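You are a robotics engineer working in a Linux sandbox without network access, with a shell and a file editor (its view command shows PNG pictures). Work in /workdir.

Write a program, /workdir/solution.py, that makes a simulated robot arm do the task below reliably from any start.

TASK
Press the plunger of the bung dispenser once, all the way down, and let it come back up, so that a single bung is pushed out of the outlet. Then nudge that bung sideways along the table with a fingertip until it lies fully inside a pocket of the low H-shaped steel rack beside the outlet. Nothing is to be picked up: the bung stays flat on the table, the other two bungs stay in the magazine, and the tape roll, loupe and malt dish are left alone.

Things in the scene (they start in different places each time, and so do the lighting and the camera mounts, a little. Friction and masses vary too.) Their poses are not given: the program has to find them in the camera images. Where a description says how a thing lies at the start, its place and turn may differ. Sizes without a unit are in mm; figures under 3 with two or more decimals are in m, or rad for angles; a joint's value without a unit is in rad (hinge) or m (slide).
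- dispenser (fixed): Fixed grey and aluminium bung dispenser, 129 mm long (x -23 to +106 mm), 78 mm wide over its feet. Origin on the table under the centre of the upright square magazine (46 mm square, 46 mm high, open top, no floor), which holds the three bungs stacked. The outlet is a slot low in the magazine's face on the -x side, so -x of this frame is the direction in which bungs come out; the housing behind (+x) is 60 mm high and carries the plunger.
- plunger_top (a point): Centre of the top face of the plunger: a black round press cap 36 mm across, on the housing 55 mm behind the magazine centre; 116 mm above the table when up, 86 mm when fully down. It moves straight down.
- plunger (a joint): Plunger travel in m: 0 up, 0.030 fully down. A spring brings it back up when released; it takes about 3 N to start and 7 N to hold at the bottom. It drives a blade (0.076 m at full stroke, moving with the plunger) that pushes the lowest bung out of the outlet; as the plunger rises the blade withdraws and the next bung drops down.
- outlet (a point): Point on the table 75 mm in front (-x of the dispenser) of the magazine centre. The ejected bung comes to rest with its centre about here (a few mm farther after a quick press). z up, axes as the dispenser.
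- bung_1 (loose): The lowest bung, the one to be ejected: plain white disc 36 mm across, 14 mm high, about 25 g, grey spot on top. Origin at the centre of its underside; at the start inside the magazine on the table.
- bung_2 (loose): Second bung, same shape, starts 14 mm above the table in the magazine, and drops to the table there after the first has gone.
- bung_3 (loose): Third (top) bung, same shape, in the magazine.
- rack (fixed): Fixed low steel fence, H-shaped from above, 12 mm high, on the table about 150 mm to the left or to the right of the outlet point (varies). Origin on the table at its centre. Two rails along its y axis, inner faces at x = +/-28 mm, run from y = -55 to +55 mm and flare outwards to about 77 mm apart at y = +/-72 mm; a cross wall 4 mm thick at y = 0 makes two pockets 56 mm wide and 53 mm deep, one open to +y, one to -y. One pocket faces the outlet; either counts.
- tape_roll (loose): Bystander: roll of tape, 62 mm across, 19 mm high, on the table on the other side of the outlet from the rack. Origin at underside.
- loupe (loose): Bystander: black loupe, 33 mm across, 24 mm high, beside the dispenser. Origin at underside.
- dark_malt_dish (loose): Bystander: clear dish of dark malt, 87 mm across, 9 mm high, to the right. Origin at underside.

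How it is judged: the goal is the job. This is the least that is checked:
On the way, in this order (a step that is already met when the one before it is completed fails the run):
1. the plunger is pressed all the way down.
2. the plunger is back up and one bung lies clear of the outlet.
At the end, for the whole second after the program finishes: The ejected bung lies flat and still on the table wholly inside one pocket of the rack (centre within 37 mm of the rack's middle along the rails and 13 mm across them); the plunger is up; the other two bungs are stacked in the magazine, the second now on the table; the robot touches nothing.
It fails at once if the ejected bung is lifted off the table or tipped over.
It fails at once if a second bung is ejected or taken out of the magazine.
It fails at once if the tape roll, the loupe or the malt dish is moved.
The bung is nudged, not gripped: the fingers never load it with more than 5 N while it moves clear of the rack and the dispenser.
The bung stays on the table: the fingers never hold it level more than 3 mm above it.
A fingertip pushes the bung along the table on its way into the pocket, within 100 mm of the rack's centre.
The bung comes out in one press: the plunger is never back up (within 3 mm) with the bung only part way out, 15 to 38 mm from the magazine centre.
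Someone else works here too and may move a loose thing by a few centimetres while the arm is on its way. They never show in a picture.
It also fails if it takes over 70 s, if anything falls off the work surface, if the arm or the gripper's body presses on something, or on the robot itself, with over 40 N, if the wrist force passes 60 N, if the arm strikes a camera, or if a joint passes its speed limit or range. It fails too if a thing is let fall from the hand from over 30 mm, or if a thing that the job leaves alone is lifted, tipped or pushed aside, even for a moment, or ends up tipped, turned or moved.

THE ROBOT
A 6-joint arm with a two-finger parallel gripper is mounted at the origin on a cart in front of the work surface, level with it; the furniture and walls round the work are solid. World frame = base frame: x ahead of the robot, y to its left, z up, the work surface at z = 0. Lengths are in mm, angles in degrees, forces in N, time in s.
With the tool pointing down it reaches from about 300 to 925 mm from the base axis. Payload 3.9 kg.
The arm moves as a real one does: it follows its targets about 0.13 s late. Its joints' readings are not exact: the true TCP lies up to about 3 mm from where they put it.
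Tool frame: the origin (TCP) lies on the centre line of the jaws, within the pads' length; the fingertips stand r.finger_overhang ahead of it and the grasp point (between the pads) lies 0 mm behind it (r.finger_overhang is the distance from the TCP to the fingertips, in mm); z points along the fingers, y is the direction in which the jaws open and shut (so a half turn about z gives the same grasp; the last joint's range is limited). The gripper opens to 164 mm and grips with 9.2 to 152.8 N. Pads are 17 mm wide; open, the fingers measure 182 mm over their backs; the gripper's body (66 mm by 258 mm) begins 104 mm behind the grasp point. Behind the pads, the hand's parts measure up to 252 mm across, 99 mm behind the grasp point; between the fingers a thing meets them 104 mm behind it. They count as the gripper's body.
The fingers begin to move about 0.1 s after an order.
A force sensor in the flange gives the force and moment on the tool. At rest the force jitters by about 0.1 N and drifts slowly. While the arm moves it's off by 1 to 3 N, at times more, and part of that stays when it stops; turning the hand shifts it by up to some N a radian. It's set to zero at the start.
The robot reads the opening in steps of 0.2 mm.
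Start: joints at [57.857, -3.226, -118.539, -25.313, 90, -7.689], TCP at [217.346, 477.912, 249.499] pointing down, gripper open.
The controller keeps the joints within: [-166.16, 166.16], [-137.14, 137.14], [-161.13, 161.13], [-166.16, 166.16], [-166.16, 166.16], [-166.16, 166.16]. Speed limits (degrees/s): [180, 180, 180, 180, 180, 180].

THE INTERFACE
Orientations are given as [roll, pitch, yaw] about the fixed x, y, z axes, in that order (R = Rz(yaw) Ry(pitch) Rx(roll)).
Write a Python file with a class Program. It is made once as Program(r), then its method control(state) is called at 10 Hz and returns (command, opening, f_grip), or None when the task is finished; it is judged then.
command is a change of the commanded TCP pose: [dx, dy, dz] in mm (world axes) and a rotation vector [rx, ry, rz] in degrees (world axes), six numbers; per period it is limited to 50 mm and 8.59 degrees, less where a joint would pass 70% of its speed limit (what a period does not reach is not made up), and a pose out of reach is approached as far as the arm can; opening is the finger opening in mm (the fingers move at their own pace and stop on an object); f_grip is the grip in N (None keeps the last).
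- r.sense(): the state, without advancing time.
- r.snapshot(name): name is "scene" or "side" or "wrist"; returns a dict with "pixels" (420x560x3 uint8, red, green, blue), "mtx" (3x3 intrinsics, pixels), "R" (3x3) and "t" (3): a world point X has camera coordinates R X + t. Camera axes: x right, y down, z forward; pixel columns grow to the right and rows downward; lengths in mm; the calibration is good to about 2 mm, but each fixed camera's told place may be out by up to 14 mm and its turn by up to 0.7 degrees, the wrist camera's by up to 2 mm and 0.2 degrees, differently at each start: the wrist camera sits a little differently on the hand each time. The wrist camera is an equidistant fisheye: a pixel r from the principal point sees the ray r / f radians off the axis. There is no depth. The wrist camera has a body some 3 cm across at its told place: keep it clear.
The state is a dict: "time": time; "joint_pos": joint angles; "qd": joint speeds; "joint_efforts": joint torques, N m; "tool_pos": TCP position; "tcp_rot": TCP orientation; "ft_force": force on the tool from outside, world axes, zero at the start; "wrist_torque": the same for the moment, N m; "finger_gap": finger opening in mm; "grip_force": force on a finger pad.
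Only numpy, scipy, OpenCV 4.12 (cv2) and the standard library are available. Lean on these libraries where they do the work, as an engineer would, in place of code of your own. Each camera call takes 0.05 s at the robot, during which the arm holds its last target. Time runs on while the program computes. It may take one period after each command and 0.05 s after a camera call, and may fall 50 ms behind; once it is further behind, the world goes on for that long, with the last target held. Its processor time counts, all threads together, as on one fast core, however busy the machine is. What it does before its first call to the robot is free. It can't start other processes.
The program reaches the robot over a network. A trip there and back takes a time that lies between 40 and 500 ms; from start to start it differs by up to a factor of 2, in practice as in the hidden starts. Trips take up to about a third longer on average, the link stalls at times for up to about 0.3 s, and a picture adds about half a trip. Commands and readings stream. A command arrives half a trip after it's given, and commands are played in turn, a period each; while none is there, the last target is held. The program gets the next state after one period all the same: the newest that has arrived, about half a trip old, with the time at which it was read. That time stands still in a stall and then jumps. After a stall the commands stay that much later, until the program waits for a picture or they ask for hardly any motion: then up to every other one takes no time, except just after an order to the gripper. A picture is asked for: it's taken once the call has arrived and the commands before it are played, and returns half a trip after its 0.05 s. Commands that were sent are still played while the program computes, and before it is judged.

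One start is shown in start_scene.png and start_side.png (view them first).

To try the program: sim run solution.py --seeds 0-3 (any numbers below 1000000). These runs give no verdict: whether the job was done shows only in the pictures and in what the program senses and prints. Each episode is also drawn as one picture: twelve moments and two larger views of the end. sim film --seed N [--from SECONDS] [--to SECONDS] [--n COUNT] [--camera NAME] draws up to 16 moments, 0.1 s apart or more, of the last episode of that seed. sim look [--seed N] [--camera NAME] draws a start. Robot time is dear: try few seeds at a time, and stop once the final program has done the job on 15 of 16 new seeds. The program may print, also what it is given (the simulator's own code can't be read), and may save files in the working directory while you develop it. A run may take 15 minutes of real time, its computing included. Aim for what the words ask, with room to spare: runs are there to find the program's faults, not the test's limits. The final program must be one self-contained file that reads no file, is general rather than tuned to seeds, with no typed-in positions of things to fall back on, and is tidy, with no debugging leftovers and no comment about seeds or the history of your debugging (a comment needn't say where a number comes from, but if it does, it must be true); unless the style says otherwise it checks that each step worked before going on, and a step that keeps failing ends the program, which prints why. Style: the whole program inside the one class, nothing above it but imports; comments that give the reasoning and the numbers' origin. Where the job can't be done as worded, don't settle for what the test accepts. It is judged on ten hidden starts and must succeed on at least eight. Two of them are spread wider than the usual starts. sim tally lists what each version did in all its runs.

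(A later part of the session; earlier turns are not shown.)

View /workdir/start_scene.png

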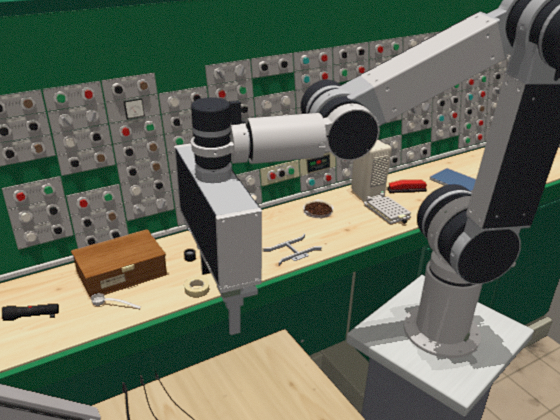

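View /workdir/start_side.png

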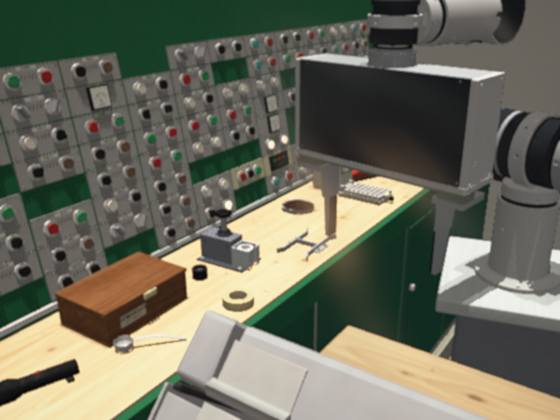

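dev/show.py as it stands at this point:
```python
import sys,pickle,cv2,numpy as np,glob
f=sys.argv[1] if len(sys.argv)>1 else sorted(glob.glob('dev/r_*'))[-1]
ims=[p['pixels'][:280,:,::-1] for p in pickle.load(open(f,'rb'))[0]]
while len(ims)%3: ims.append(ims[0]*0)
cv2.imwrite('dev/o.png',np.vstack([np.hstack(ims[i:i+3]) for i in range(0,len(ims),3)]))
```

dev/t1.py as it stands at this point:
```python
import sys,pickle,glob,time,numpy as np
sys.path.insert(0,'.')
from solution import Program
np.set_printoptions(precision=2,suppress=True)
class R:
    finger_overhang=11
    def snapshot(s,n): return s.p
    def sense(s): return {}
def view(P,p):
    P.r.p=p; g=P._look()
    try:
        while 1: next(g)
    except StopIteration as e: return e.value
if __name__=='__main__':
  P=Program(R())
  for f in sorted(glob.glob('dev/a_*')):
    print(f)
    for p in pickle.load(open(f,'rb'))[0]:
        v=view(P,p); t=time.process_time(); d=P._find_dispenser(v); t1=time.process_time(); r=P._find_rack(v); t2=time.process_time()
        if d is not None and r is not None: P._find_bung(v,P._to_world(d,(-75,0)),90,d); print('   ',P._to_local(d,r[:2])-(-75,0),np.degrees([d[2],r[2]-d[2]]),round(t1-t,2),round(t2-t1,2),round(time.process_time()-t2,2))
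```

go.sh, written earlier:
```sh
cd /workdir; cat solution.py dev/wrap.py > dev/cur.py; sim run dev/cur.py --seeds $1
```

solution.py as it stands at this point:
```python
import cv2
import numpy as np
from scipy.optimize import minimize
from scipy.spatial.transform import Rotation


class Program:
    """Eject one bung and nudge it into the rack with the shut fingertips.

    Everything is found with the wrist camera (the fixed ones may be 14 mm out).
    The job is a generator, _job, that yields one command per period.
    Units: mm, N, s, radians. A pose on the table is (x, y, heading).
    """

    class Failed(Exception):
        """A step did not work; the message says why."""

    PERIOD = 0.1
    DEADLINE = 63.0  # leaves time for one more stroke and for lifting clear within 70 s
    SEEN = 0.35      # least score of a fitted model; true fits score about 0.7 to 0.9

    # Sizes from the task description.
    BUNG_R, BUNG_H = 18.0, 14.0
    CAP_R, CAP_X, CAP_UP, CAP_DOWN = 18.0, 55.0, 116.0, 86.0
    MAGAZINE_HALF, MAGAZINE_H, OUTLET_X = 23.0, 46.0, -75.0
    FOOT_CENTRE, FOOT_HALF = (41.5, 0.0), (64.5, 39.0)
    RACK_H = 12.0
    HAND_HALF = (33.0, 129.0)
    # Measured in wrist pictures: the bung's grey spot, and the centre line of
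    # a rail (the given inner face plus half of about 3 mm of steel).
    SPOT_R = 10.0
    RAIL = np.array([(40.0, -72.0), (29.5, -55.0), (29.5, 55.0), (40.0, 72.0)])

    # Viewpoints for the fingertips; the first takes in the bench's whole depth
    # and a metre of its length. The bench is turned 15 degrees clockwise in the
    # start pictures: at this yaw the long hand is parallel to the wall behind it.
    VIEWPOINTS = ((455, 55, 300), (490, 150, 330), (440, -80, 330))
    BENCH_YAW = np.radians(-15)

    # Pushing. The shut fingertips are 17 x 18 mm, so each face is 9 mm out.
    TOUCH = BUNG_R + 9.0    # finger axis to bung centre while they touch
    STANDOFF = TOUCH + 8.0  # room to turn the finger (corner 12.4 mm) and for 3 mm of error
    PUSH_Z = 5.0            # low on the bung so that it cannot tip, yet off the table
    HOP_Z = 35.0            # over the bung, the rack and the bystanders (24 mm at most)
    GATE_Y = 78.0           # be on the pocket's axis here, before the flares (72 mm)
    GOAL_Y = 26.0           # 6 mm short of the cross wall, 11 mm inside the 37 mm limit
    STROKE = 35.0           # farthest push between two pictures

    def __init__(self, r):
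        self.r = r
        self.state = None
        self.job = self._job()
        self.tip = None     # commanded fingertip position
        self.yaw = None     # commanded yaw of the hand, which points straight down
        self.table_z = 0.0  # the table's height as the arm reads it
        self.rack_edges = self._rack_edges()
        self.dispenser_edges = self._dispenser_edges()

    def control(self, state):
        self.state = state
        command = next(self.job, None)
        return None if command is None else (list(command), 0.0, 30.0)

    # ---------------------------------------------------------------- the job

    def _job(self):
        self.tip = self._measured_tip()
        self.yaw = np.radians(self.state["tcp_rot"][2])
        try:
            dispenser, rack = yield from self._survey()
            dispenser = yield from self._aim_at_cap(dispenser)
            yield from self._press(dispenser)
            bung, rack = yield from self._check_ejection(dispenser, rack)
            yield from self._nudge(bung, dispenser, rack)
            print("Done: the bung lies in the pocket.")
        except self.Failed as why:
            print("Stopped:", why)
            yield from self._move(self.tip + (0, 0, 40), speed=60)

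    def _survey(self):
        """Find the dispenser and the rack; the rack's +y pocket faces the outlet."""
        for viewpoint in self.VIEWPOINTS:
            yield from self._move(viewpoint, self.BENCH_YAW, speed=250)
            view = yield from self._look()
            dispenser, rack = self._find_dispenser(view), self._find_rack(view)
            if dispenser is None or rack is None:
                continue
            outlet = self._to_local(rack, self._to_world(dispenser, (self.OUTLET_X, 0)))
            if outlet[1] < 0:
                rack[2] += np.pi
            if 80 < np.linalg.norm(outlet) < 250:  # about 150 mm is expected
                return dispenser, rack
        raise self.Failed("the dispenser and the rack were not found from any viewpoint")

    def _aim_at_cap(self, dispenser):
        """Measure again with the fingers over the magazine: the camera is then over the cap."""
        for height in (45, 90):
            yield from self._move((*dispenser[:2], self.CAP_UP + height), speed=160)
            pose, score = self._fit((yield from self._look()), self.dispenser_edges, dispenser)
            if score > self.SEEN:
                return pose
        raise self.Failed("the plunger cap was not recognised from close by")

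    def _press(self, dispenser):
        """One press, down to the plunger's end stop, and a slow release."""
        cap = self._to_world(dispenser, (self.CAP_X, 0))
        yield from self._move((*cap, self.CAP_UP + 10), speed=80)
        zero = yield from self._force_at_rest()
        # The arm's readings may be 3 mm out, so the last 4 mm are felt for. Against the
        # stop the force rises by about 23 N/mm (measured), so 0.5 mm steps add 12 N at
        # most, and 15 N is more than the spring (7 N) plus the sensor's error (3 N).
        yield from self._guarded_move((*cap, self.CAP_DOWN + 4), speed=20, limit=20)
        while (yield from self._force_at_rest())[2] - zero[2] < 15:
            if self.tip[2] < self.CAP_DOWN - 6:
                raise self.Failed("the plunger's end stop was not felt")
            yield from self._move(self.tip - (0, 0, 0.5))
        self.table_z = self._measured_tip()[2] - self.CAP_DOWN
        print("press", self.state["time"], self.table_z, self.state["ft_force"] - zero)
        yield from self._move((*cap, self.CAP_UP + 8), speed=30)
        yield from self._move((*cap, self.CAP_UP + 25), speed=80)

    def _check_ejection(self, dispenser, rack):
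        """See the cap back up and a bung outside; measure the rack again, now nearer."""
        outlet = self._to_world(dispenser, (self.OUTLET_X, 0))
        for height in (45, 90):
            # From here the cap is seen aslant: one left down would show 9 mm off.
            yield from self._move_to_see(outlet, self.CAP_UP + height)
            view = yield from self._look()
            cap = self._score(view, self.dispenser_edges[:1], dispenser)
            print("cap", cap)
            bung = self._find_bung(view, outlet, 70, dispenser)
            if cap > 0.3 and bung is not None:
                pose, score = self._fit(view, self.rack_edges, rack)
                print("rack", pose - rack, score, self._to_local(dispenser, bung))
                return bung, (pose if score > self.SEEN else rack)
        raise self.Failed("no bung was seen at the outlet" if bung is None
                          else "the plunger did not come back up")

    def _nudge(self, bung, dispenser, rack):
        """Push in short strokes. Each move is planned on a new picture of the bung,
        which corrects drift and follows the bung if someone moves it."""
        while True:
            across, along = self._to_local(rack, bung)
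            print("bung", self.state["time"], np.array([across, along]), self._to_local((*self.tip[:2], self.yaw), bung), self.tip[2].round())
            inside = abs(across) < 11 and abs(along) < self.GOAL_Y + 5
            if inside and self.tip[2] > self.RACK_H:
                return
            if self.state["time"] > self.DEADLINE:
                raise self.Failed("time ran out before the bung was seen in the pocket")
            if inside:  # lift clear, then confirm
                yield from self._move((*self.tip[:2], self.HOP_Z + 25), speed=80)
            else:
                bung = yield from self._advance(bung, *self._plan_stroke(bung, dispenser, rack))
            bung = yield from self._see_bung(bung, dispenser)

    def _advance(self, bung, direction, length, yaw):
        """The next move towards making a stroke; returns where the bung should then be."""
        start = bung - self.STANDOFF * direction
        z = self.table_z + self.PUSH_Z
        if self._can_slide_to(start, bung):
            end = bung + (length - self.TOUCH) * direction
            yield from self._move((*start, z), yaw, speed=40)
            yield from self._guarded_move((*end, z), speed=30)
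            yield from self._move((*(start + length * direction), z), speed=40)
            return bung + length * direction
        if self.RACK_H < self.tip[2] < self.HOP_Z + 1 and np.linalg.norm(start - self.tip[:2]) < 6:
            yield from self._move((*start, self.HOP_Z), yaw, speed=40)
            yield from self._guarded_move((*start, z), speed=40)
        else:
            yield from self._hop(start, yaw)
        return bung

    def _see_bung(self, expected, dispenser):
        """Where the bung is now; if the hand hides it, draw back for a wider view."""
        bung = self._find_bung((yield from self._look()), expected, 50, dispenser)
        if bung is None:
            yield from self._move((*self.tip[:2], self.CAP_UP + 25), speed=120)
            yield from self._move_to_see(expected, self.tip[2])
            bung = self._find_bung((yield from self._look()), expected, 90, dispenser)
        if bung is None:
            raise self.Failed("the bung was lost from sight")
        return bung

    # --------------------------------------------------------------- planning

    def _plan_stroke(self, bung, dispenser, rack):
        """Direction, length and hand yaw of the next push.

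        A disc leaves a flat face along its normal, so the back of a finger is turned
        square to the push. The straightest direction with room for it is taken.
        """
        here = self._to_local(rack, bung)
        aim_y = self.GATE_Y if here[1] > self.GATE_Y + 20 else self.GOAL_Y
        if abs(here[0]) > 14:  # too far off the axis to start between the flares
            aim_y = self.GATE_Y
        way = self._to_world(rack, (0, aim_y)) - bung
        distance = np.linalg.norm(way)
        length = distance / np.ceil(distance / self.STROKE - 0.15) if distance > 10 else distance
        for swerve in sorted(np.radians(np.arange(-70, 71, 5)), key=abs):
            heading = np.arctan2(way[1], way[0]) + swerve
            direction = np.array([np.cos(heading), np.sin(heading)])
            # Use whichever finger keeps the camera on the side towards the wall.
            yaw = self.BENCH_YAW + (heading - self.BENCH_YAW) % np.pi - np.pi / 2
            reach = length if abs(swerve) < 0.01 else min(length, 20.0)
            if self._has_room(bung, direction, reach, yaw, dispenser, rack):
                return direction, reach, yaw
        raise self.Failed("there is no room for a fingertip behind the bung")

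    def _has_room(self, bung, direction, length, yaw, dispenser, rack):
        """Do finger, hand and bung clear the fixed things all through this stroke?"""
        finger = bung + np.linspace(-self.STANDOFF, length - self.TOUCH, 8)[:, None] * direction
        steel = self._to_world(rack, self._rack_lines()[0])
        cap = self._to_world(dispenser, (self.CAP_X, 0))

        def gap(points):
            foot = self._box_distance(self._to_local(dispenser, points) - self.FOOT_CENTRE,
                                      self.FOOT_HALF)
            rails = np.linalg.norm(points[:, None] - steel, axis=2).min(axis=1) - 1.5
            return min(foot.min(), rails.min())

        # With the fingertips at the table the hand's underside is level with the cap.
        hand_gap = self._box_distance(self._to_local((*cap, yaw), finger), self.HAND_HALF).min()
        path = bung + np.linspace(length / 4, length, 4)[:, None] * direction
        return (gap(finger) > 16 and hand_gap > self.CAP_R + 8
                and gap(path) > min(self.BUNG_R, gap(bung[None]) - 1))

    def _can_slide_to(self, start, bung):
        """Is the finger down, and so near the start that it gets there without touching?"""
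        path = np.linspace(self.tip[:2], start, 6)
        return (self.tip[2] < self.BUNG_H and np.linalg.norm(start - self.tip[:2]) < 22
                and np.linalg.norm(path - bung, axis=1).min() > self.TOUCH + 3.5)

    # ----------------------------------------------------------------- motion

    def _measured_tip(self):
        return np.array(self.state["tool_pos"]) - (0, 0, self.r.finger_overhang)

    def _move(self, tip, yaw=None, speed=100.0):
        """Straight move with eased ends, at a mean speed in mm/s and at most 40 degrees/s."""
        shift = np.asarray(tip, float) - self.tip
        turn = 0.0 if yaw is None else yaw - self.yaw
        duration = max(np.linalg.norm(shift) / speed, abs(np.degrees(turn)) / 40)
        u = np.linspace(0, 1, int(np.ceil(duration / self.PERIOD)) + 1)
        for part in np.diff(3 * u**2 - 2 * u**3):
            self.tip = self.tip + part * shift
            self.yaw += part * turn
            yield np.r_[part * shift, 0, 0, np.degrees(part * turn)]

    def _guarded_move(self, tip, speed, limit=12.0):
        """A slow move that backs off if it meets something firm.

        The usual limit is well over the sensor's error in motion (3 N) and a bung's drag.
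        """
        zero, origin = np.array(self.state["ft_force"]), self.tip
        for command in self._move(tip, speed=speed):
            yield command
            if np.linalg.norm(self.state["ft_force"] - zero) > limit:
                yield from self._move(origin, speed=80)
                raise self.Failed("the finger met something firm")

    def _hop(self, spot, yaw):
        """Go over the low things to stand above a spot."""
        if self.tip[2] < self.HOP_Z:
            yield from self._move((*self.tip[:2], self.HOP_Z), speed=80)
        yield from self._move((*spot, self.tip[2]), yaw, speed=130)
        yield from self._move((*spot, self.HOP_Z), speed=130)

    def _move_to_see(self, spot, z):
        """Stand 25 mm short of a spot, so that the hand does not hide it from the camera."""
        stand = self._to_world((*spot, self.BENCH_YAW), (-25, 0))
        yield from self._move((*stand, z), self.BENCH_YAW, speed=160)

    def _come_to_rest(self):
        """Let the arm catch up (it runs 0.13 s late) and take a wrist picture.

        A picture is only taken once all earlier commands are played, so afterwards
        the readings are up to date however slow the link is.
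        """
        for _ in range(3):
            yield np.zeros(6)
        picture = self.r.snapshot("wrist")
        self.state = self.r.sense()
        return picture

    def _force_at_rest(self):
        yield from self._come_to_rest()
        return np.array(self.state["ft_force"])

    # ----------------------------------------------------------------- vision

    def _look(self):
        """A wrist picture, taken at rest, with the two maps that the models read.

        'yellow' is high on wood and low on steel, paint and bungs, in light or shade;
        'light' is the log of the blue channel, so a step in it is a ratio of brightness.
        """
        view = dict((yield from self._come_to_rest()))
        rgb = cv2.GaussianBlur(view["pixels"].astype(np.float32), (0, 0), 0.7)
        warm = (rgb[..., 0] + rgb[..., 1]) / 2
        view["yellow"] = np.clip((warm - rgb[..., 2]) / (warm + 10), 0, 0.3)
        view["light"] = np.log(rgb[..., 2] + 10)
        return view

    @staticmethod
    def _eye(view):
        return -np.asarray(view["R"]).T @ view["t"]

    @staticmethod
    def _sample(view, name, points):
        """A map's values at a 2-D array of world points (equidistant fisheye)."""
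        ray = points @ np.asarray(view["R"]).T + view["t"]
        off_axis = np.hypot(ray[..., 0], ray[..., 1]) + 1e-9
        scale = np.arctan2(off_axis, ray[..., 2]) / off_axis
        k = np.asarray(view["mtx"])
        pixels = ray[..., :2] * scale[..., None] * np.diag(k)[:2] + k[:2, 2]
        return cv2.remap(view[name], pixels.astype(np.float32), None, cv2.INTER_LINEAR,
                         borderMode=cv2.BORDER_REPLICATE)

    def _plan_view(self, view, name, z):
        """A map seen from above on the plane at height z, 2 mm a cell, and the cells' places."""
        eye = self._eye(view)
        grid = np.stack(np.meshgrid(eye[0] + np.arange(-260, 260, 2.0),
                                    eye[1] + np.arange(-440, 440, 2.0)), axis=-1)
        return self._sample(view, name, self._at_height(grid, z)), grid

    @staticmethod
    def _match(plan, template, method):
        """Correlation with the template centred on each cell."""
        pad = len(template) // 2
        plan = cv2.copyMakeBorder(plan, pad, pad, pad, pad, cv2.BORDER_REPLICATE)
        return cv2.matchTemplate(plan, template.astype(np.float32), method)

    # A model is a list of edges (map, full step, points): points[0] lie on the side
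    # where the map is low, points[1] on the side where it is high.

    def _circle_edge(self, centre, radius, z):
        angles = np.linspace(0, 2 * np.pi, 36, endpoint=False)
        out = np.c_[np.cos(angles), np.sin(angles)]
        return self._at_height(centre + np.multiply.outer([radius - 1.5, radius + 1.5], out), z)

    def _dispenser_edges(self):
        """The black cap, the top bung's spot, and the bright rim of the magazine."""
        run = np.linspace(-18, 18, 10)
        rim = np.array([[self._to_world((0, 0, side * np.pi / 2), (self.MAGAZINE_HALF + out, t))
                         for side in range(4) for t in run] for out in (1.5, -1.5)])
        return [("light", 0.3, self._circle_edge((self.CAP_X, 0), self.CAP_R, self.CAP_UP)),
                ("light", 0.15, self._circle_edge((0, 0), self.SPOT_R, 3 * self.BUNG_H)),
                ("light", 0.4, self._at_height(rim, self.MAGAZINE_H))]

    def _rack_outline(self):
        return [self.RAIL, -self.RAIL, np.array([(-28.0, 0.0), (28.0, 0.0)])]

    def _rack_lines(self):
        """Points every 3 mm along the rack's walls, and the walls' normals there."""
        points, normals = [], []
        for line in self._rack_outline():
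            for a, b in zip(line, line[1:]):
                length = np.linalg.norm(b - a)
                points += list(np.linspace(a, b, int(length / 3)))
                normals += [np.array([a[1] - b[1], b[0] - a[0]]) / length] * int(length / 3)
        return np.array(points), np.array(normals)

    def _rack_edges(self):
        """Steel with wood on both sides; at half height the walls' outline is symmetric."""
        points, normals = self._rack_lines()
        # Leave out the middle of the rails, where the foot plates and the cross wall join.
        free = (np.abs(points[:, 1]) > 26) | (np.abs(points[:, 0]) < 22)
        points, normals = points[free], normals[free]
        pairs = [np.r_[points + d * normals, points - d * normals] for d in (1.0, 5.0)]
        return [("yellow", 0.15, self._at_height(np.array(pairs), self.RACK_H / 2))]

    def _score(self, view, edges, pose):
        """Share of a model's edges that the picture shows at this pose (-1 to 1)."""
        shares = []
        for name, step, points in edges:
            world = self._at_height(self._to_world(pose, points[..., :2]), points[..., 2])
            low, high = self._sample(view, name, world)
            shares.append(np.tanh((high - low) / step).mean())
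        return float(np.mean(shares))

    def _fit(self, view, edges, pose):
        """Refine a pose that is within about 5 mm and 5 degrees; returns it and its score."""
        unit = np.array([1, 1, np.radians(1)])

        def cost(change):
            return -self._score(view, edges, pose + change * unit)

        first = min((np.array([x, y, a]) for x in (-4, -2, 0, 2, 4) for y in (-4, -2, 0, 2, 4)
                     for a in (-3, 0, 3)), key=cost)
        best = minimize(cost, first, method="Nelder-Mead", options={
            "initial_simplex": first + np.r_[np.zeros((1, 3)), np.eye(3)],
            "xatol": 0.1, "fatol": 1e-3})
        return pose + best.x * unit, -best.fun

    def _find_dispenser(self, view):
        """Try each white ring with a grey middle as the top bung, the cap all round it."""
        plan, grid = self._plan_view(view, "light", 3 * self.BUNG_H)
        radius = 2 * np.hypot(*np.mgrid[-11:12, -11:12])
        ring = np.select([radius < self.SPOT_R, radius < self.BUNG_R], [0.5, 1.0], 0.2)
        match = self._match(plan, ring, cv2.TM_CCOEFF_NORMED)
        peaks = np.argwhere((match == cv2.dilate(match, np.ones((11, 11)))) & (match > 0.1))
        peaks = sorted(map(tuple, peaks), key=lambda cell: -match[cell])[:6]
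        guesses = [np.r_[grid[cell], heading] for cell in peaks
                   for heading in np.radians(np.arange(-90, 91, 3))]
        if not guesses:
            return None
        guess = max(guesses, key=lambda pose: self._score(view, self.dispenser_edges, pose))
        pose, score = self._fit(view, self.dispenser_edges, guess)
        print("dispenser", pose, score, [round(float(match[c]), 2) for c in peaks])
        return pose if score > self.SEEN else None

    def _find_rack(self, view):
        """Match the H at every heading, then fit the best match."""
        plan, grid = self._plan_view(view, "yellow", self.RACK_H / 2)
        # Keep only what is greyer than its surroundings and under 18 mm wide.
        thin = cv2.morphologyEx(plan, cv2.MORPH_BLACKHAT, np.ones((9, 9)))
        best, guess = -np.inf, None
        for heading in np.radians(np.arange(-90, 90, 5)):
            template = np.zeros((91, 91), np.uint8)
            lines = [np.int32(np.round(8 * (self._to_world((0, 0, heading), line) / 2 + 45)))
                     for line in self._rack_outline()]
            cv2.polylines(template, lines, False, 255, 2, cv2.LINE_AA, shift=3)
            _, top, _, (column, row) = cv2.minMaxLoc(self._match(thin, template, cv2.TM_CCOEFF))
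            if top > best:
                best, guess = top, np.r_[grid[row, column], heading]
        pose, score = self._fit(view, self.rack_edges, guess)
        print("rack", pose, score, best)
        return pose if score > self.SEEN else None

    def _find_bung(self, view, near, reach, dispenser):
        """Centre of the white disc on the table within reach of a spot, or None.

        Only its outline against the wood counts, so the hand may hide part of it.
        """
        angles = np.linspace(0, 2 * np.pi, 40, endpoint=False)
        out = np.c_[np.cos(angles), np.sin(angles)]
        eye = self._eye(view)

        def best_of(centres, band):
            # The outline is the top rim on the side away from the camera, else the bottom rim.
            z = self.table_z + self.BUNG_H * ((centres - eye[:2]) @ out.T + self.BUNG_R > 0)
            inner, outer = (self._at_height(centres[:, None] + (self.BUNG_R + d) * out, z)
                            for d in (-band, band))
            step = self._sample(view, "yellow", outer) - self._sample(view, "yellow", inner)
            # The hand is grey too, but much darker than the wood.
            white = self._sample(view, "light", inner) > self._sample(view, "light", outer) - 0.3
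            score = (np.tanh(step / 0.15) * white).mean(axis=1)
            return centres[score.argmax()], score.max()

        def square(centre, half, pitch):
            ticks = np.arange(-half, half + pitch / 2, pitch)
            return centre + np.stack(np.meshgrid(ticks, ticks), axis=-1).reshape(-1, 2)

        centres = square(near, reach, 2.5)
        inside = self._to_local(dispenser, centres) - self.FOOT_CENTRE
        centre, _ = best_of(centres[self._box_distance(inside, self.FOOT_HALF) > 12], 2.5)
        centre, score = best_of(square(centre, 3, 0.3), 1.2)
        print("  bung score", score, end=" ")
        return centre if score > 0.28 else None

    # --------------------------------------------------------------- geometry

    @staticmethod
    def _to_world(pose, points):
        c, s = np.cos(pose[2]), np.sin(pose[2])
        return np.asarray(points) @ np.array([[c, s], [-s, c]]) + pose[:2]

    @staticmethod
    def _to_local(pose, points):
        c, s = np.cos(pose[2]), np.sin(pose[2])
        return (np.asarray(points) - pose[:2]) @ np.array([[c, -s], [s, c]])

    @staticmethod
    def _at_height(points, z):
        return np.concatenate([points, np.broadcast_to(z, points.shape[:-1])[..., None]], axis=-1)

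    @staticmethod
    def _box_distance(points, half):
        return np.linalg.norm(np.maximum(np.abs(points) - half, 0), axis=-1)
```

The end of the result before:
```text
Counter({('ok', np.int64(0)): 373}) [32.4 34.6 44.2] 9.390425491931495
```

```bash
cd /workdir; bash dev/go.sh 1-5
```

```text
seed 1: ran (30.64 s, 0.21 s of it while the program computed)
  peaks (forces smoothed over 0.04 s; joint_speed as a share of its limit): {'wrist_N': 17.81, 'joint_speed': 0.26}
  printed:
    dispenser [550.35  33.3   -0.18] 0.797644317150116 [0.77, 0.5, 0.47, 0.47, 0.47, 0.46]
    rack [ 454.66 -114.37   -0.22] 0.6666901707649231 10137.5322265625
    press 11.6167 1.8044208747358823 [-8.54  0.63 15.34]
    cap 0.8708863854408264
      bung score 0.77697927 rack [-0.19 -1.18  0.  ] 0.715245246887207 [-75.14  -0.94]
    bung 14.65 [-12.55 161.8 ] [24.94 -0.95] 161.0
      bung score 0.45889372 bung 16.425 [-13.92 160.58] [ -1.54 -36.01] 35.0
      bung score 0.37663904 bung 17.7667 [-14.21 160.51] [ -0.3  -35.01] 7.0
      bung score 0.3836951 bung 19.8083 [ -9.44 134.25] [  0.24 -33.79] 7.0
      bung score 0.3736015 bung 21.85 [ -5.33 107.52] [ -0.38 -33.52] 7.0
      bung score 0.35898793 bung 23.9833 [ 0.03 79.24] [  0.25 -33.79] 7.0
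      bung score 0.3637224 bung 26.1167 [-0.6  54.02] [ -0.62 -33.6 ] 7.0
      bung score 0.37786722 bung 28.1583 [ 0.78 27.09] [  0.81 -33.92] 7.0
      bung score 0.57303333 bung 29.3167 [ 2.35 27.44] [  2.38 -33.61] 60.0
    Done: the bung lies in the pocket.
    /workdir/dev/r_1799221920097145059.pkl
seed 2: ran (29.95 s, 0.16 s of it while the program computed)
  peaks (forces smoothed over 0.04 s; joint_speed as a share of its limit): {'wrist_N': 18.48, 'joint_speed': 0.26}
  printed:
    dispenser [580.74  79.11  -0.45] 0.8644844889640808 [0.7, 0.5, 0.49, 0.48, 0.48, 0.47]
    rack [444.49 -31.51  -0.49] 0.8433747887611389 17603.92578125
    press 11.4833 1.8723039736289167 [-8.74 -0.13 15.81]
    cap 0.9661125540733337
      bung score 0.84417945 rack [-0.64 -0.15 -0.  ] 0.8764601349830627 [-73.81  -0.45]
    bung 14.5 [ -6.48 156.61] [26.1  -0.64] 161.0
      bung score 0.6185732 bung 16.3167 [ -6.63 156.88] [ -0.12 -34.72] 35.0
      bung score 0.50161505 bung 17.6417 [ -7.56 156.72] [ -0.95 -35.08] 7.0
      bung score 0.52000624 bung 19.6417 [ -3.82 130.11] [  1.18 -35.48] 7.0
      bung score 0.50348866 bung 21.6583 [ -2.97 103.49] [ -1.1  -35.49] 7.0
      bung score 0.52576756 bung 23.675 [ 1.04 77.54] [  0.98 -35.58] 7.0
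      bung score 0.50628996 bung 25.6917 [ 0.27 50.96] [ -0.23 -35.82] 7.0
      bung score 0.5157275 bung 27.5167 [ 0.14 25.74] [  0.14 -35.26] 7.0
      bung score 0.8309801 bung 28.6333 [ 0.41 25.88] [  0.41 -35.12] 60.0
    Done: the bung lies in the pocket.
    /workdir/dev/r_1799221920098404370.pkl
seed 3: ran (31.3 s, 0.18 s of it while the program computed)
  peaks (forces smoothed over 0.04 s; joint_speed as a share of its limit): {'wrist_N': 28.65, 'joint_speed': 0.26}
  printed:
    dispenser [542.94 -12.59  -0.27] 0.727362334728241 [0.69, 0.5, 0.48, 0.48, 0.48, 0.48]
    rack [509.72 158.7   -0.32] 0.8488706946372986 17563.38671875
    press 12.475 1.6698850420481648 [-15.38   3.26  23.89]
    cap 0.9465705156326294
      bung score 0.8308388 rack [ 0.2  -0.13 -0.  ] 0.8672552704811096 [-74.14   0.25]
    bung 15.5667 [-11.02 155.33] [25.87  0.23] 161.0
      bung score 0.5429861 bung 17.4 [-10.83 155.71] [-0.24 34.65] 35.0
      bung score 0.48454103 bung 18.75 [-10.83 155.71] [ 0. 35.] 7.0
      bung score 0.49008027 bung 20.8167 [ -7.12 129.52] [-0.05 35.3 ] 7.0
      bung score 0.48898488 bung 22.8667 [ -3.56 103.76] [-0. 35.] 7.0
      bung score 0.48987263 bung 24.8083 [-0. 78.] [-0. 35.] 7.0
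      bung score 0.4852519 bung 26.8583 [ 0.66 51.9 ] [-0.66 35.1 ] 7.0
      bung score 0.45173463 bung 28.8167 [-0.09 26.28] [ 0.1  34.72] 7.0
      bung score 0.7161863 bung 29.975 [-1.04 25.97] [ 1.04 35.06] 60.0
    Done: the bung lies in the pocket.
    /workdir/dev/r_1799221920098184350.pkl
seed 4: ran (29.59 s, 0.17 s of it while the program computed)
  peaks (forces smoothed over 0.04 s; joint_speed as a share of its limit): {'wrist_N': 17.76, 'joint_speed': 0.26}
  printed:
    dispenser [568.2   29.1   -0.44] 0.8845267295837402 [0.71, 0.5, 0.48, 0.47, 0.46, 0.45]
    rack [442.47 -76.64  -0.41] 0.8128346800804138 16977.0
    press 11.925 1.8613308811252551 [-8.69  0.63 16.18]
    cap 0.6908895373344421
      bung score 0.83429545 rack [-0.24 -0.59 -0.  ] 0.8606782555580139 [-75.54  -0.25]
    bung 14.9833 [ -1.08 149.07] [24.42 -0.16] 161.0
      bung score 0.52705514 bung 16.9 [ -0.84 148.52] [  0.23 -35.55] 35.0
      bung score 0.45019245 bung 18.2583 [ -1.78 148.44] [ -0.95 -35.07] 7.0
      bung score 0.44978818 bung 20.6167 [ -0.62 113.34] [  0.28 -34.89] 7.0
      bung score 0.46208706 bung 22.975 [-0. 78.] [  0. -35.] 7.0
      bung score 0.4648532 bung 25.0333 [-0. 52.] [  0. -35.] 7.0
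      bung score 0.4692219 bung 27.0917 [-0. 26.] [ -0. -35.] 7.0
      bung score 0.6571993 bung 28.2583 [ 0.92 26.4 ] [  0.92 -34.6 ] 60.0
    Done: the bung lies in the pocket.
    /workdir/dev/r_1799221920095421488.pkl
seed 5: ran (30.02 s, 0.17 s of it while the program computed)
  peaks (forces smoothed over 0.04 s; joint_speed as a share of its limit): {'wrist_N': 18.47, 'joint_speed': 0.26}
  printed:
    dispenser [571.73 122.94  -0.4 ] 0.8499264717102051 [0.68, 0.49, 0.48, 0.47, 0.46, 0.46]
    rack [555.3  293.49  -0.45] 0.8099768161773682 17015.1171875
    press 11.525 1.8232487863925826 [-8.95  0.01 16.81]
    cap 0.97468101978302
      bung score 0.8205374 rack [-1.33 -1.02  0.  ] 0.885490894317627 [-73.68  -0.88]
    bung 14.5333 [-15.47 151.63] [26.21 -1.02] 161.0
      bung score 0.50845397 bung 16.3833 [-15.06 152.16] [-0.51 34.56] 35.0
      bung score 0.45256263 bung 17.7083 [-15.33 152.03] [ 0.29 35.08] 7.0
      bung score 0.44687572 bung 19.625 [ -9.95 128.16] [-0.43 34.27] 7.0
      bung score 0.4524591 bung 21.5333 [ -4.97 103.75] [-0.14 34.34] 7.0
      bung score 0.45131773 bung 23.55 [ 0.01 78.67] [-0.13 34.34] 7.0
      bung score 0.44952315 bung 25.6667 [ 0.41 52.87] [-0.41 34.47] 7.0
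      bung score 0.44964045 bung 27.575 [-0.04 26.76] [ 0.05 34.24] 7.0
      bung score 0.6206535 bung 28.7 [-0.71 26.77] [ 0.72 34.24] 60.0
    Done: the bung lies in the pocket.
    /workdir/dev/r_1799221956736806686.pkl
seed 1 drawn, picture: /workdir/pics/film_13_1.png
seed 2 drawn, picture: /workdir/pics/film_13_2.png
seed 3 drawn, picture: /workdir/pics/film_13_3.png
seed 4 drawn, picture: /workdir/pics/film_13_4.png
seed 5 drawn, picture: /workdir/pics/film_13_5.png
5 run
```

```bash
cd /workdir; python3 dev/show.py dev/r_1799221920097145059.pkl
cat > dev/t3.py <<'E'
import sys,pickle,glob,numpy as np,io,contextlib
sys.path.insert(0,'.');sys.path.insert(0,'dev')
from t1 import *
P=Program(R());P.table_z=1.8
for f in sorted(glob.glob('dev/r_*')):
    pics=pickle.load(open(f,'rb'))[0]
    with contextlib.redirect_stdout(io.StringIO()): d=P._find_dispenser(view(P,pics[0]))
    out=[]
    for p in pics[2:]:
        v=view(P,p); near=p['tip'][:2]
        def run(bd=None):
            o=io.StringIO()
            old=P._box_distance
            with contextlib.redirect_stdout(o):
                if bd is not None: P._box_distance=lambda q,h: np.minimum(old(q,h),np.linalg.norm(q+P.FOOT_CENTRE-P._to_local(d,bd),axis=1)-5)
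                b=P._find_bung(v,near,80,d)
            P._box_distance=old
            return b,float(o.getvalue().split()[-1])
        b,s=run(); b2,s2=run(b); out.append('%.2f/%.2f'%(s,s2))
    print(f[-10:],*out)
E
python3 dev/t3.py
```

View /workdir/dev/o.png

View /workdir/pics/film_13_5.png

```text
459236.pkl 0.85/0.22 0.66/0.25 0.54/0.22 0.53/0.22 0.53/0.22 0.52/0.22 0.54/0.21 0.54/0.21 0.85/0.22
421488.pkl 0.84/0.22 0.53/0.23 0.45/0.22 0.45/0.21 0.46/0.22 0.46/0.20 0.47/0.20 0.66/0.27
145059.pkl 0.78/0.17 0.46/0.21 0.38/0.20 0.38/0.19 0.37/0.19 0.36/0.19 0.36/0.21 0.38/0.19 0.57/0.19
184350.pkl 0.83/0.20 0.54/0.23 0.48/0.24 0.49/0.24 0.49/0.23 0.49/0.24 0.48/0.21 0.45/0.22 0.72/0.22
404370.pkl 0.84/0.15 0.62/0.15 0.50/0.20 0.52/0.21 0.50/0.21 0.52/0.21 0.51/0.20 0.52/0.21 0.83/0.21
806686.pkl 0.82/0.16 0.51/0.16 0.45/0.15 0.45/0.15 0.45/0.21 0.45/0.21 0.45/0.20 0.45/0.21 0.63/0.19
```

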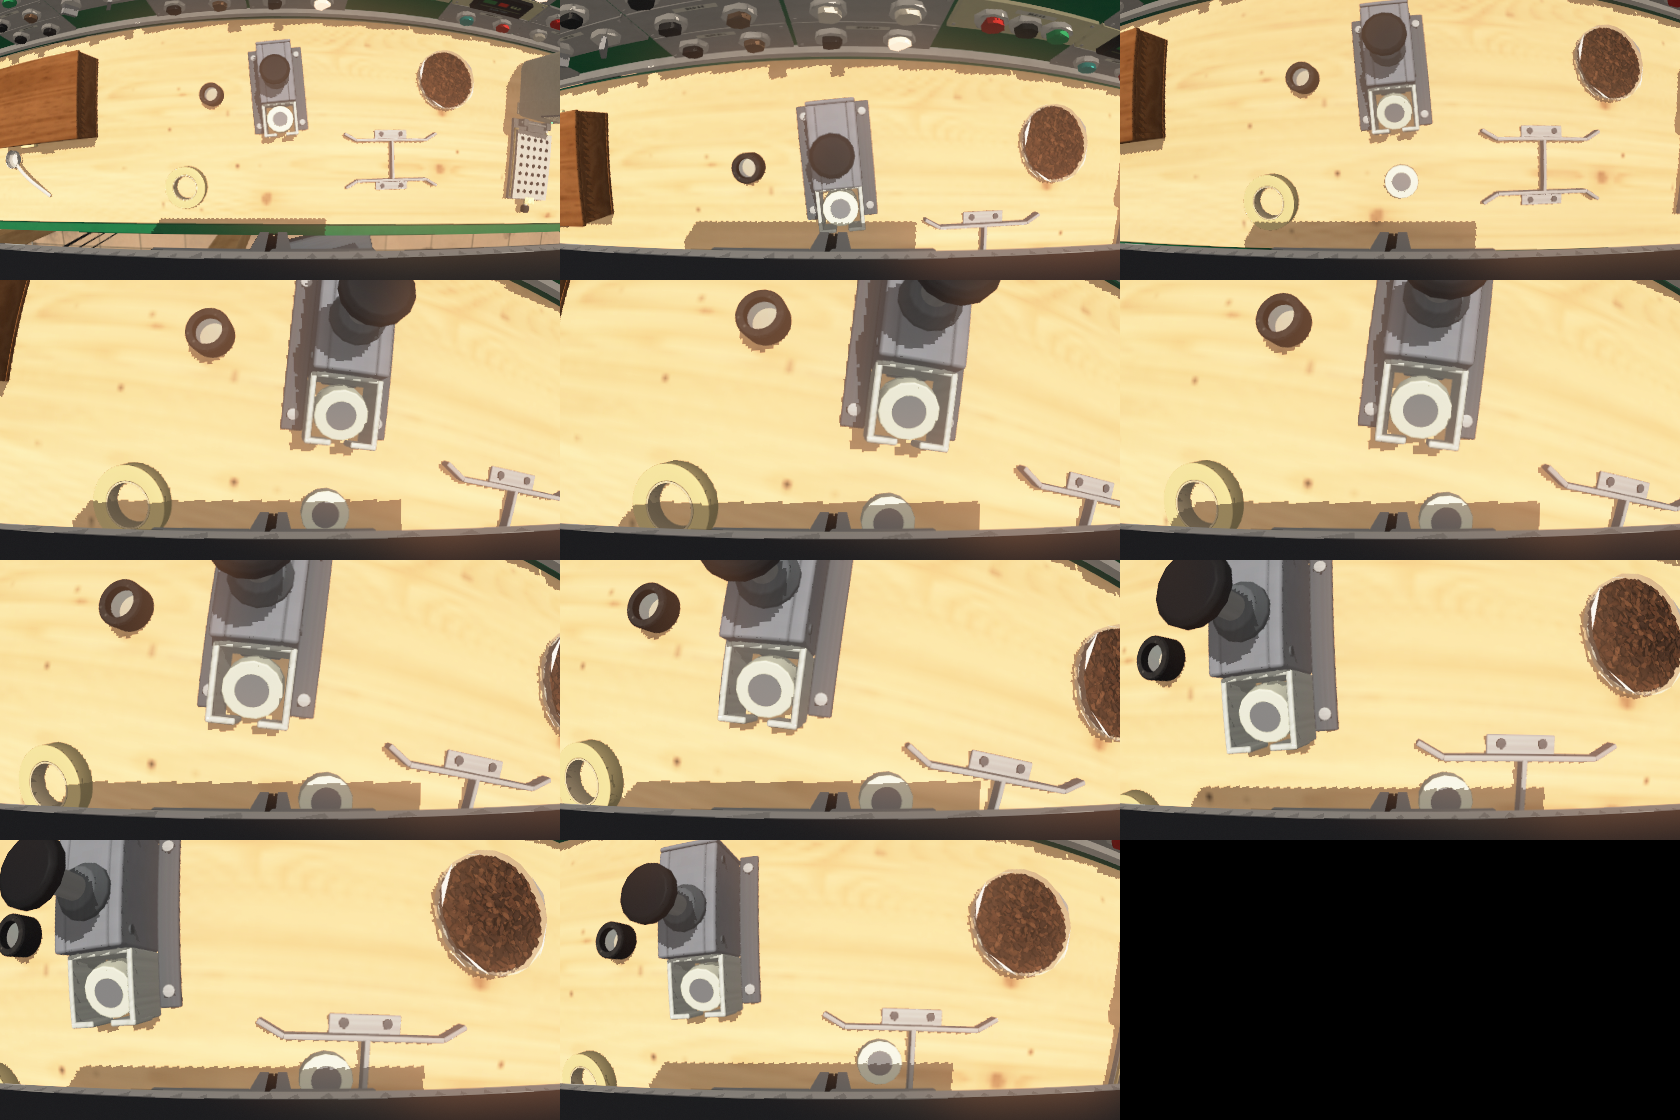

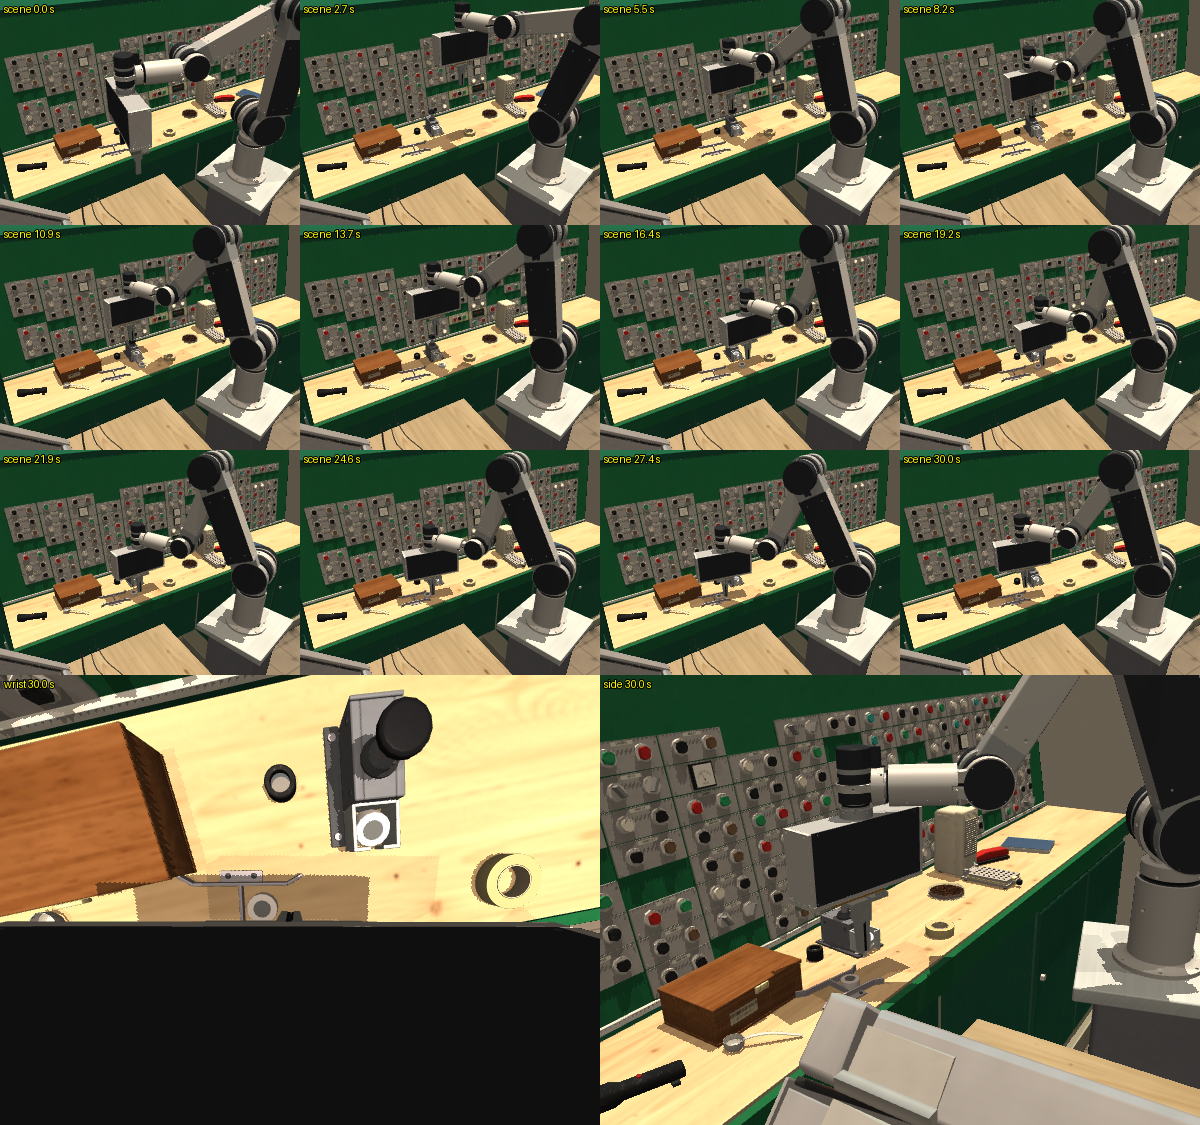

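```bash
cd /workdir; python3 - <<'E'
s=open('solution.py').read()
a=s.index('        Only its outline against'); b=s.index('        def square(')
s=s[:a]+'''        A direction from the centre counts if it shows both the edge of the grey spot
        and the outline against the wood, so the hand may hide half of the bung.
        """
        angles = np.linspace(0, 2 * np.pi, 40, endpoint=False)
        out = np.c_[np.cos(angles), np.sin(angles)]
        eye, top = self._eye(view), self.table_z + self.BUNG_H

        def step_out(name, centres, radius, z, band):
            inner, outer = (self._at_height(centres[:, None] + (radius + d) * out, z)
                            for d in (-band, band))
            return self._sample(view, name, outer) - self._sample(view, name, inner)

        def best_of(centres, band):
            # The outline is the top rim, except where the camera sees the bung's side.
            z = np.where((centres - eye[:2]) @ out.T + self.BUNG_R > 0, top, self.table_z)
            outline = np.tanh(step_out("yellow", centres, self.BUNG_R, z, band) / 0.1)
            spot = np.tanh(step_out("light", centres, self.SPOT_R, top, band) / 0.15)
            score = np.minimum(outline, spot).clip(0).mean(axis=1)
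            return centres[score.argmax()], score.max()

'''+s[b:]
open('solution.py','w').write(s)
E
python3 dev/t3.py
python3 - <<'E'
import sys,pickle,glob,numpy as np,io,contextlib
sys.path.insert(0,'.');sys.path.insert(0,'dev')
from t1 import *
P=Program(R());P.table_z=1.8
for f in sorted(glob.glob('dev/r_*')):
    pics,log=pickle.load(open(f,'rb'))
    with contextlib.redirect_stdout(io.StringIO()):
        d=P._find_dispenser(view(P,pics[0]))
        o=[P._to_local((*p['tip'][:2],p['yaw']),P._find_bung(view(P,p),p['tip'][:2],60,d)).round(1) for p in pics[3:]]
    print(*o)
    F=np.array([l[0]['ft_force'] for l in log if l[1][2]<10]); print('  force range while low',np.ptp(F,axis=0))
E
```

```text
459236.pkl 0.96/0.14 0.73/0.09 0.58/0.14 0.57/0.14 0.57/0.14 0.57/0.08 0.59/0.06 0.59/0.13 0.95/0.12
421488.pkl 0.94/0.18 0.62/0.13 0.48/0.14 0.50/0.13 0.50/0.14 0.50/0.14 0.51/0.14 0.77/0.15
145059.pkl 0.91/0.17 0.58/0.07 0.49/0.14 0.50/0.14 0.48/0.15 0.47/0.16 0.47/0.09 0.50/0.16 0.73/0.12
184350.pkl 0.94/0.14 0.65/0.06 0.54/0.13 0.54/0.13 0.54/0.13 0.54/0.13 0.53/0.13 0.51/0.13 0.85/0.09
404370.pkl 0.95/0.14 0.70/0.05 0.55/0.15 0.59/0.15 0.55/0.15 0.59/0.15 0.56/0.14 0.57/0.13 0.95/0.09
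806686.pkl 0.94/0.18 0.58/0.14 0.48/0.15 0.46/0.14 0.47/0.13 0.47/0.15 0.46/0.15 0.46/0.15 0.73/0.12
[ 0.8 35.2] [ 0.5 34.7] [ 0.1 34.3] [ 0.5 34.4] [ 0.2 34.6] [-0.1 34.5] [-0.2 34.4] [ 0.6 34.8]
  force range while low [1.74 1.93 2.02]
[  0.3 -35.4] [ -0.3 -35.4] [  1. -35.] [  1.  -35.1] [  1. -35.] [  1.2 -34.9] [  0.7 -34.5]
  force range while low [1.56 1.91 1.37]
[ -0.8 -35.7] [  0.2 -35. ] [  1.  -33.8] [  0.1 -33.8] [  0.7 -33.8] [  0.  -33.6] [  1.  -33.9] [  2.2 -33.6]
  force range while low [1.51 2.49 1.36]
[-0.1 34.6] [ 0.1 34.7] [ 0. 35.] [-0. 35.] [-0. 35.] [ 0.4 35. ] [ 0.3 34.3] [ 1.1 34.9]
  force range while low [1.48 2.04 1.51]
[  0.1 -34.7] [ -1.2 -34.9] [  1.2 -35.4] [ -0.6 -35.5] [  1.2 -35.5] [  0.1 -35.9] [  0.1 -35.2] [  0.5 -35.3]
  force range while low [2.03 2.04 1.42]
[-0.3 34.7] [ 0.6 35.1] [ 0.6 34.3] [ 0.6 34.4] [ 0.5 34.4] [ 0.3 34.2] [-0.2 34.2] [ 0.6 34.3]
  force range while low [1.56 2.34 1.46]
```

```bash
cd /workdir; python3 - <<'E'
import re
s=open('solution.py').read()
s=''.join(l for l in s.splitlines(True) if not re.match(r'\s*print\("(press|cap|rack|bung|dispenser|  bung score)"',l))
s=s.replace('''            yield from self._nudge(bung, dispenser, rack)
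            print("Done: the bung lies in the pocket.")''','''            across, along = yield from self._nudge(bung, dispenser, rack)
            print(f"Done: the bung lies in the pocket, {along:.1f} mm along the rails "
                  f"and {across:.1f} mm across them from the rack's middle.")''')
s=s.replace('''self.RACK_H:
                return
''','''self.RACK_H:
                return across, along
''')
s=s.replace('''        """Push in short strokes. Each move is planned on a new picture of the bung,
        which corrects drift and follows the bung if someone moves it."""''','''        """Push in short strokes; returns the bung's last place in the rack's frame.

        Each move is planned on a new picture of the bung, which corrects drift
        and follows the bung if someone moves it.
        """''')
s=s.replace("            inside = abs(across)","            # 2 mm and 6 mm inside the limits of 13 mm and 37 mm.\n            inside = abs(across)")
s=s.replace("    HOP_Z = 35.0            # over the bung, the rack and the bystanders (24 mm at most)\n","    HOVER_Z = 35.0          # over the bung, the rack and the bystanders (24 mm at most)\n    TRAVEL_Z = 70.0         # over the dispenser's housing (60 mm) as well\n")
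s=s.replace('''        if self.tip[2] < self.HOP_Z:
            yield from self._move((*self.tip[:2], self.HOP_Z), speed=80)''','''        if self.tip[2] < self.TRAVEL_Z:
            yield from self._move((*self.tip[:2], self.TRAVEL_Z), speed=80)''')
s=s.replace("self.HOP_Z + 25","self.TRAVEL_Z").replace("HOP_Z","HOVER_Z")
s=s.replace('''        if self.RACK_H < self.tip[2] < self.HOVER_Z + 1 and np.linalg.norm(start - self.tip[:2]) < 6:
''','''        # Come down only if a picture from just above shows the bung still in its place.
        if np.linalg.norm((*start, self.HOVER_Z) - self.tip) < 6:
''')
s=s.replace("        return centre if score > 0.28 else None","        # Measured: a half-hidden bung scores over 0.45, other things under 0.2.\n        return centre if score > 0.28 else None")
s=s.replace('''            cap = self._score(view, self.dispenser_edges[:1], dispenser)
''','''            cap_up = self._score(view, self.dispenser_edges[:1], dispenser) > self.SEEN
''').replace("if cap > 0.3 and","if cap_up and")
s=s.replace('''        aim_y = self.GATE_Y if here[1] > self.GATE_Y + 20 else self.GOAL_Y
        if abs(here[0]) > 14:  # too far off the axis to start between the flares
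            aim_y = self.GATE_Y
''','''        # Go for the goal once near the gate and well within the flares' 20 mm of play.
        lined_up = here[1] < self.GATE_Y + 20 and abs(here[0]) < 14
        aim_y = self.GOAL_Y if lined_up else self.GATE_Y
''')
s=s.replace('''        length = distance / np.ceil(distance / self.STROKE - 0.15) if distance > 10 else distance
''','''        length = distance / np.ceil(distance / self.STROKE)
''')
s=s.replace("        return (gap(finger) > 16","        # 16 mm is the fingertips' half diagonal plus the arm's 3 mm of error.\n        return (gap(finger) > 16")
open('solution.py','w').write(s)
E
python3 dev/t2.py; grep -n print solution.py; awk 'length>100' solution.py; sim run solution.py --seeds 100-107
```

```text
Counter({('ok', np.int64(0)): 370, ('ok', np.int64(2)): 1}) [32.7 35.1 48.3] 9.225626466960328
76:            print(f"Done: the bung lies in the pocket, {along:.1f} mm along the rails "
79:            print("Stopped:", why)
seed 100: ran (30.36 s, 0.16 s of it while the program computed)
  peaks (forces smoothed over 0.04 s; joint_speed as a share of its limit): {'wrist_N': 17.78, 'joint_speed': 0.26}
  printed:
    Done: the bung lies in the pocket, 26.1 mm along the rails and 0.9 mm across them from the rack's middle.
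seed 101: ran (30.5 s, 0.22 s of it while the program computed)
  peaks (forces smoothed over 0.04 s; joint_speed as a share of its limit): {'wrist_N': 18.85, 'joint_speed': 0.26}
  printed:
    Done: the bung lies in the pocket, 25.9 mm along the rails and -0.3 mm across them from the rack's middle.
seed 102: ran (30.47 s, 0.17 s of it while the program computed)
  peaks (forces smoothed over 0.04 s; joint_speed as a share of its limit): {'wrist_N': 17.31, 'joint_speed': 0.26}
  printed:
    Done: the bung lies in the pocket, 26.3 mm along the rails and -0.1 mm across them from the rack's middle.
seed 103: ran (31.51 s, 0.17 s of it while the program computed)
  peaks (forces smoothed over 0.04 s; joint_speed as a share of its limit): {'wrist_N': 18.98, 'joint_speed': 0.26}
  printed:
    Done: the bung lies in the pocket, 25.4 mm along the rails and -0.2 mm across them from the rack's middle.
seed 104: ran (30.16 s, 0.17 s of it while the program computed)
  peaks (forces smoothed over 0.04 s; joint_speed as a share of its limit): {'wrist_N': 17.93, 'joint_speed': 0.26}
  printed:
    Done: the bung lies in the pocket, 25.6 mm along the rails and -0.2 mm across them from the rack's middle.
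seed 105: ran (31.98 s, 0.17 s of it while the program computed)
  peaks (forces smoothed over 0.04 s; joint_speed as a share of its limit): {'wrist_N': 28.45, 'joint_speed': 0.26}
  printed:
    Done: the bung lies in the pocket, 27.6 mm along the rails and -0.2 mm across them from the rack's middle.
seed 106: ran (30.57 s, 0.22 s of it while the program computed)
  peaks (forces smoothed over 0.04 s; joint_speed as a share of its limit): {'wrist_N': 18.1, 'joint_speed': 0.27}
  printed:
    Done: the bung lies in the pocket, 25.8 mm along the rails and 0.4 mm across them from the rack's middle.
seed 107: ran (30.03 s, 0.17 s of it while the program computed)
  peaks (forces smoothed over 0.04 s; joint_speed as a share of its limit): {'wrist_N': 17.55, 'joint_speed': 0.26}
  printed:
    Done: the bung lies in the pocket, 26.1 mm along the rails and 0.4 mm across them from the rack's middle.
seed 100 drawn, picture: /workdir/pics/film_21_100.png
seed 101 drawn, picture: /workdir/pics/film_21_101.png
seed 102 drawn, picture: /workdir/pics/film_21_102.png
seed 103 drawn, picture: /workdir/pics/film_21_103.png
seed 104 drawn, picture: /workdir/pics/film_21_104.png
seed 105 drawn, picture: /workdir/pics/film_21_105.png
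seed 106 drawn, picture: /workdir/pics/film_21_106.png
seed 107 drawn, picture: /workdir/pics/film_21_107.png
8 run
```

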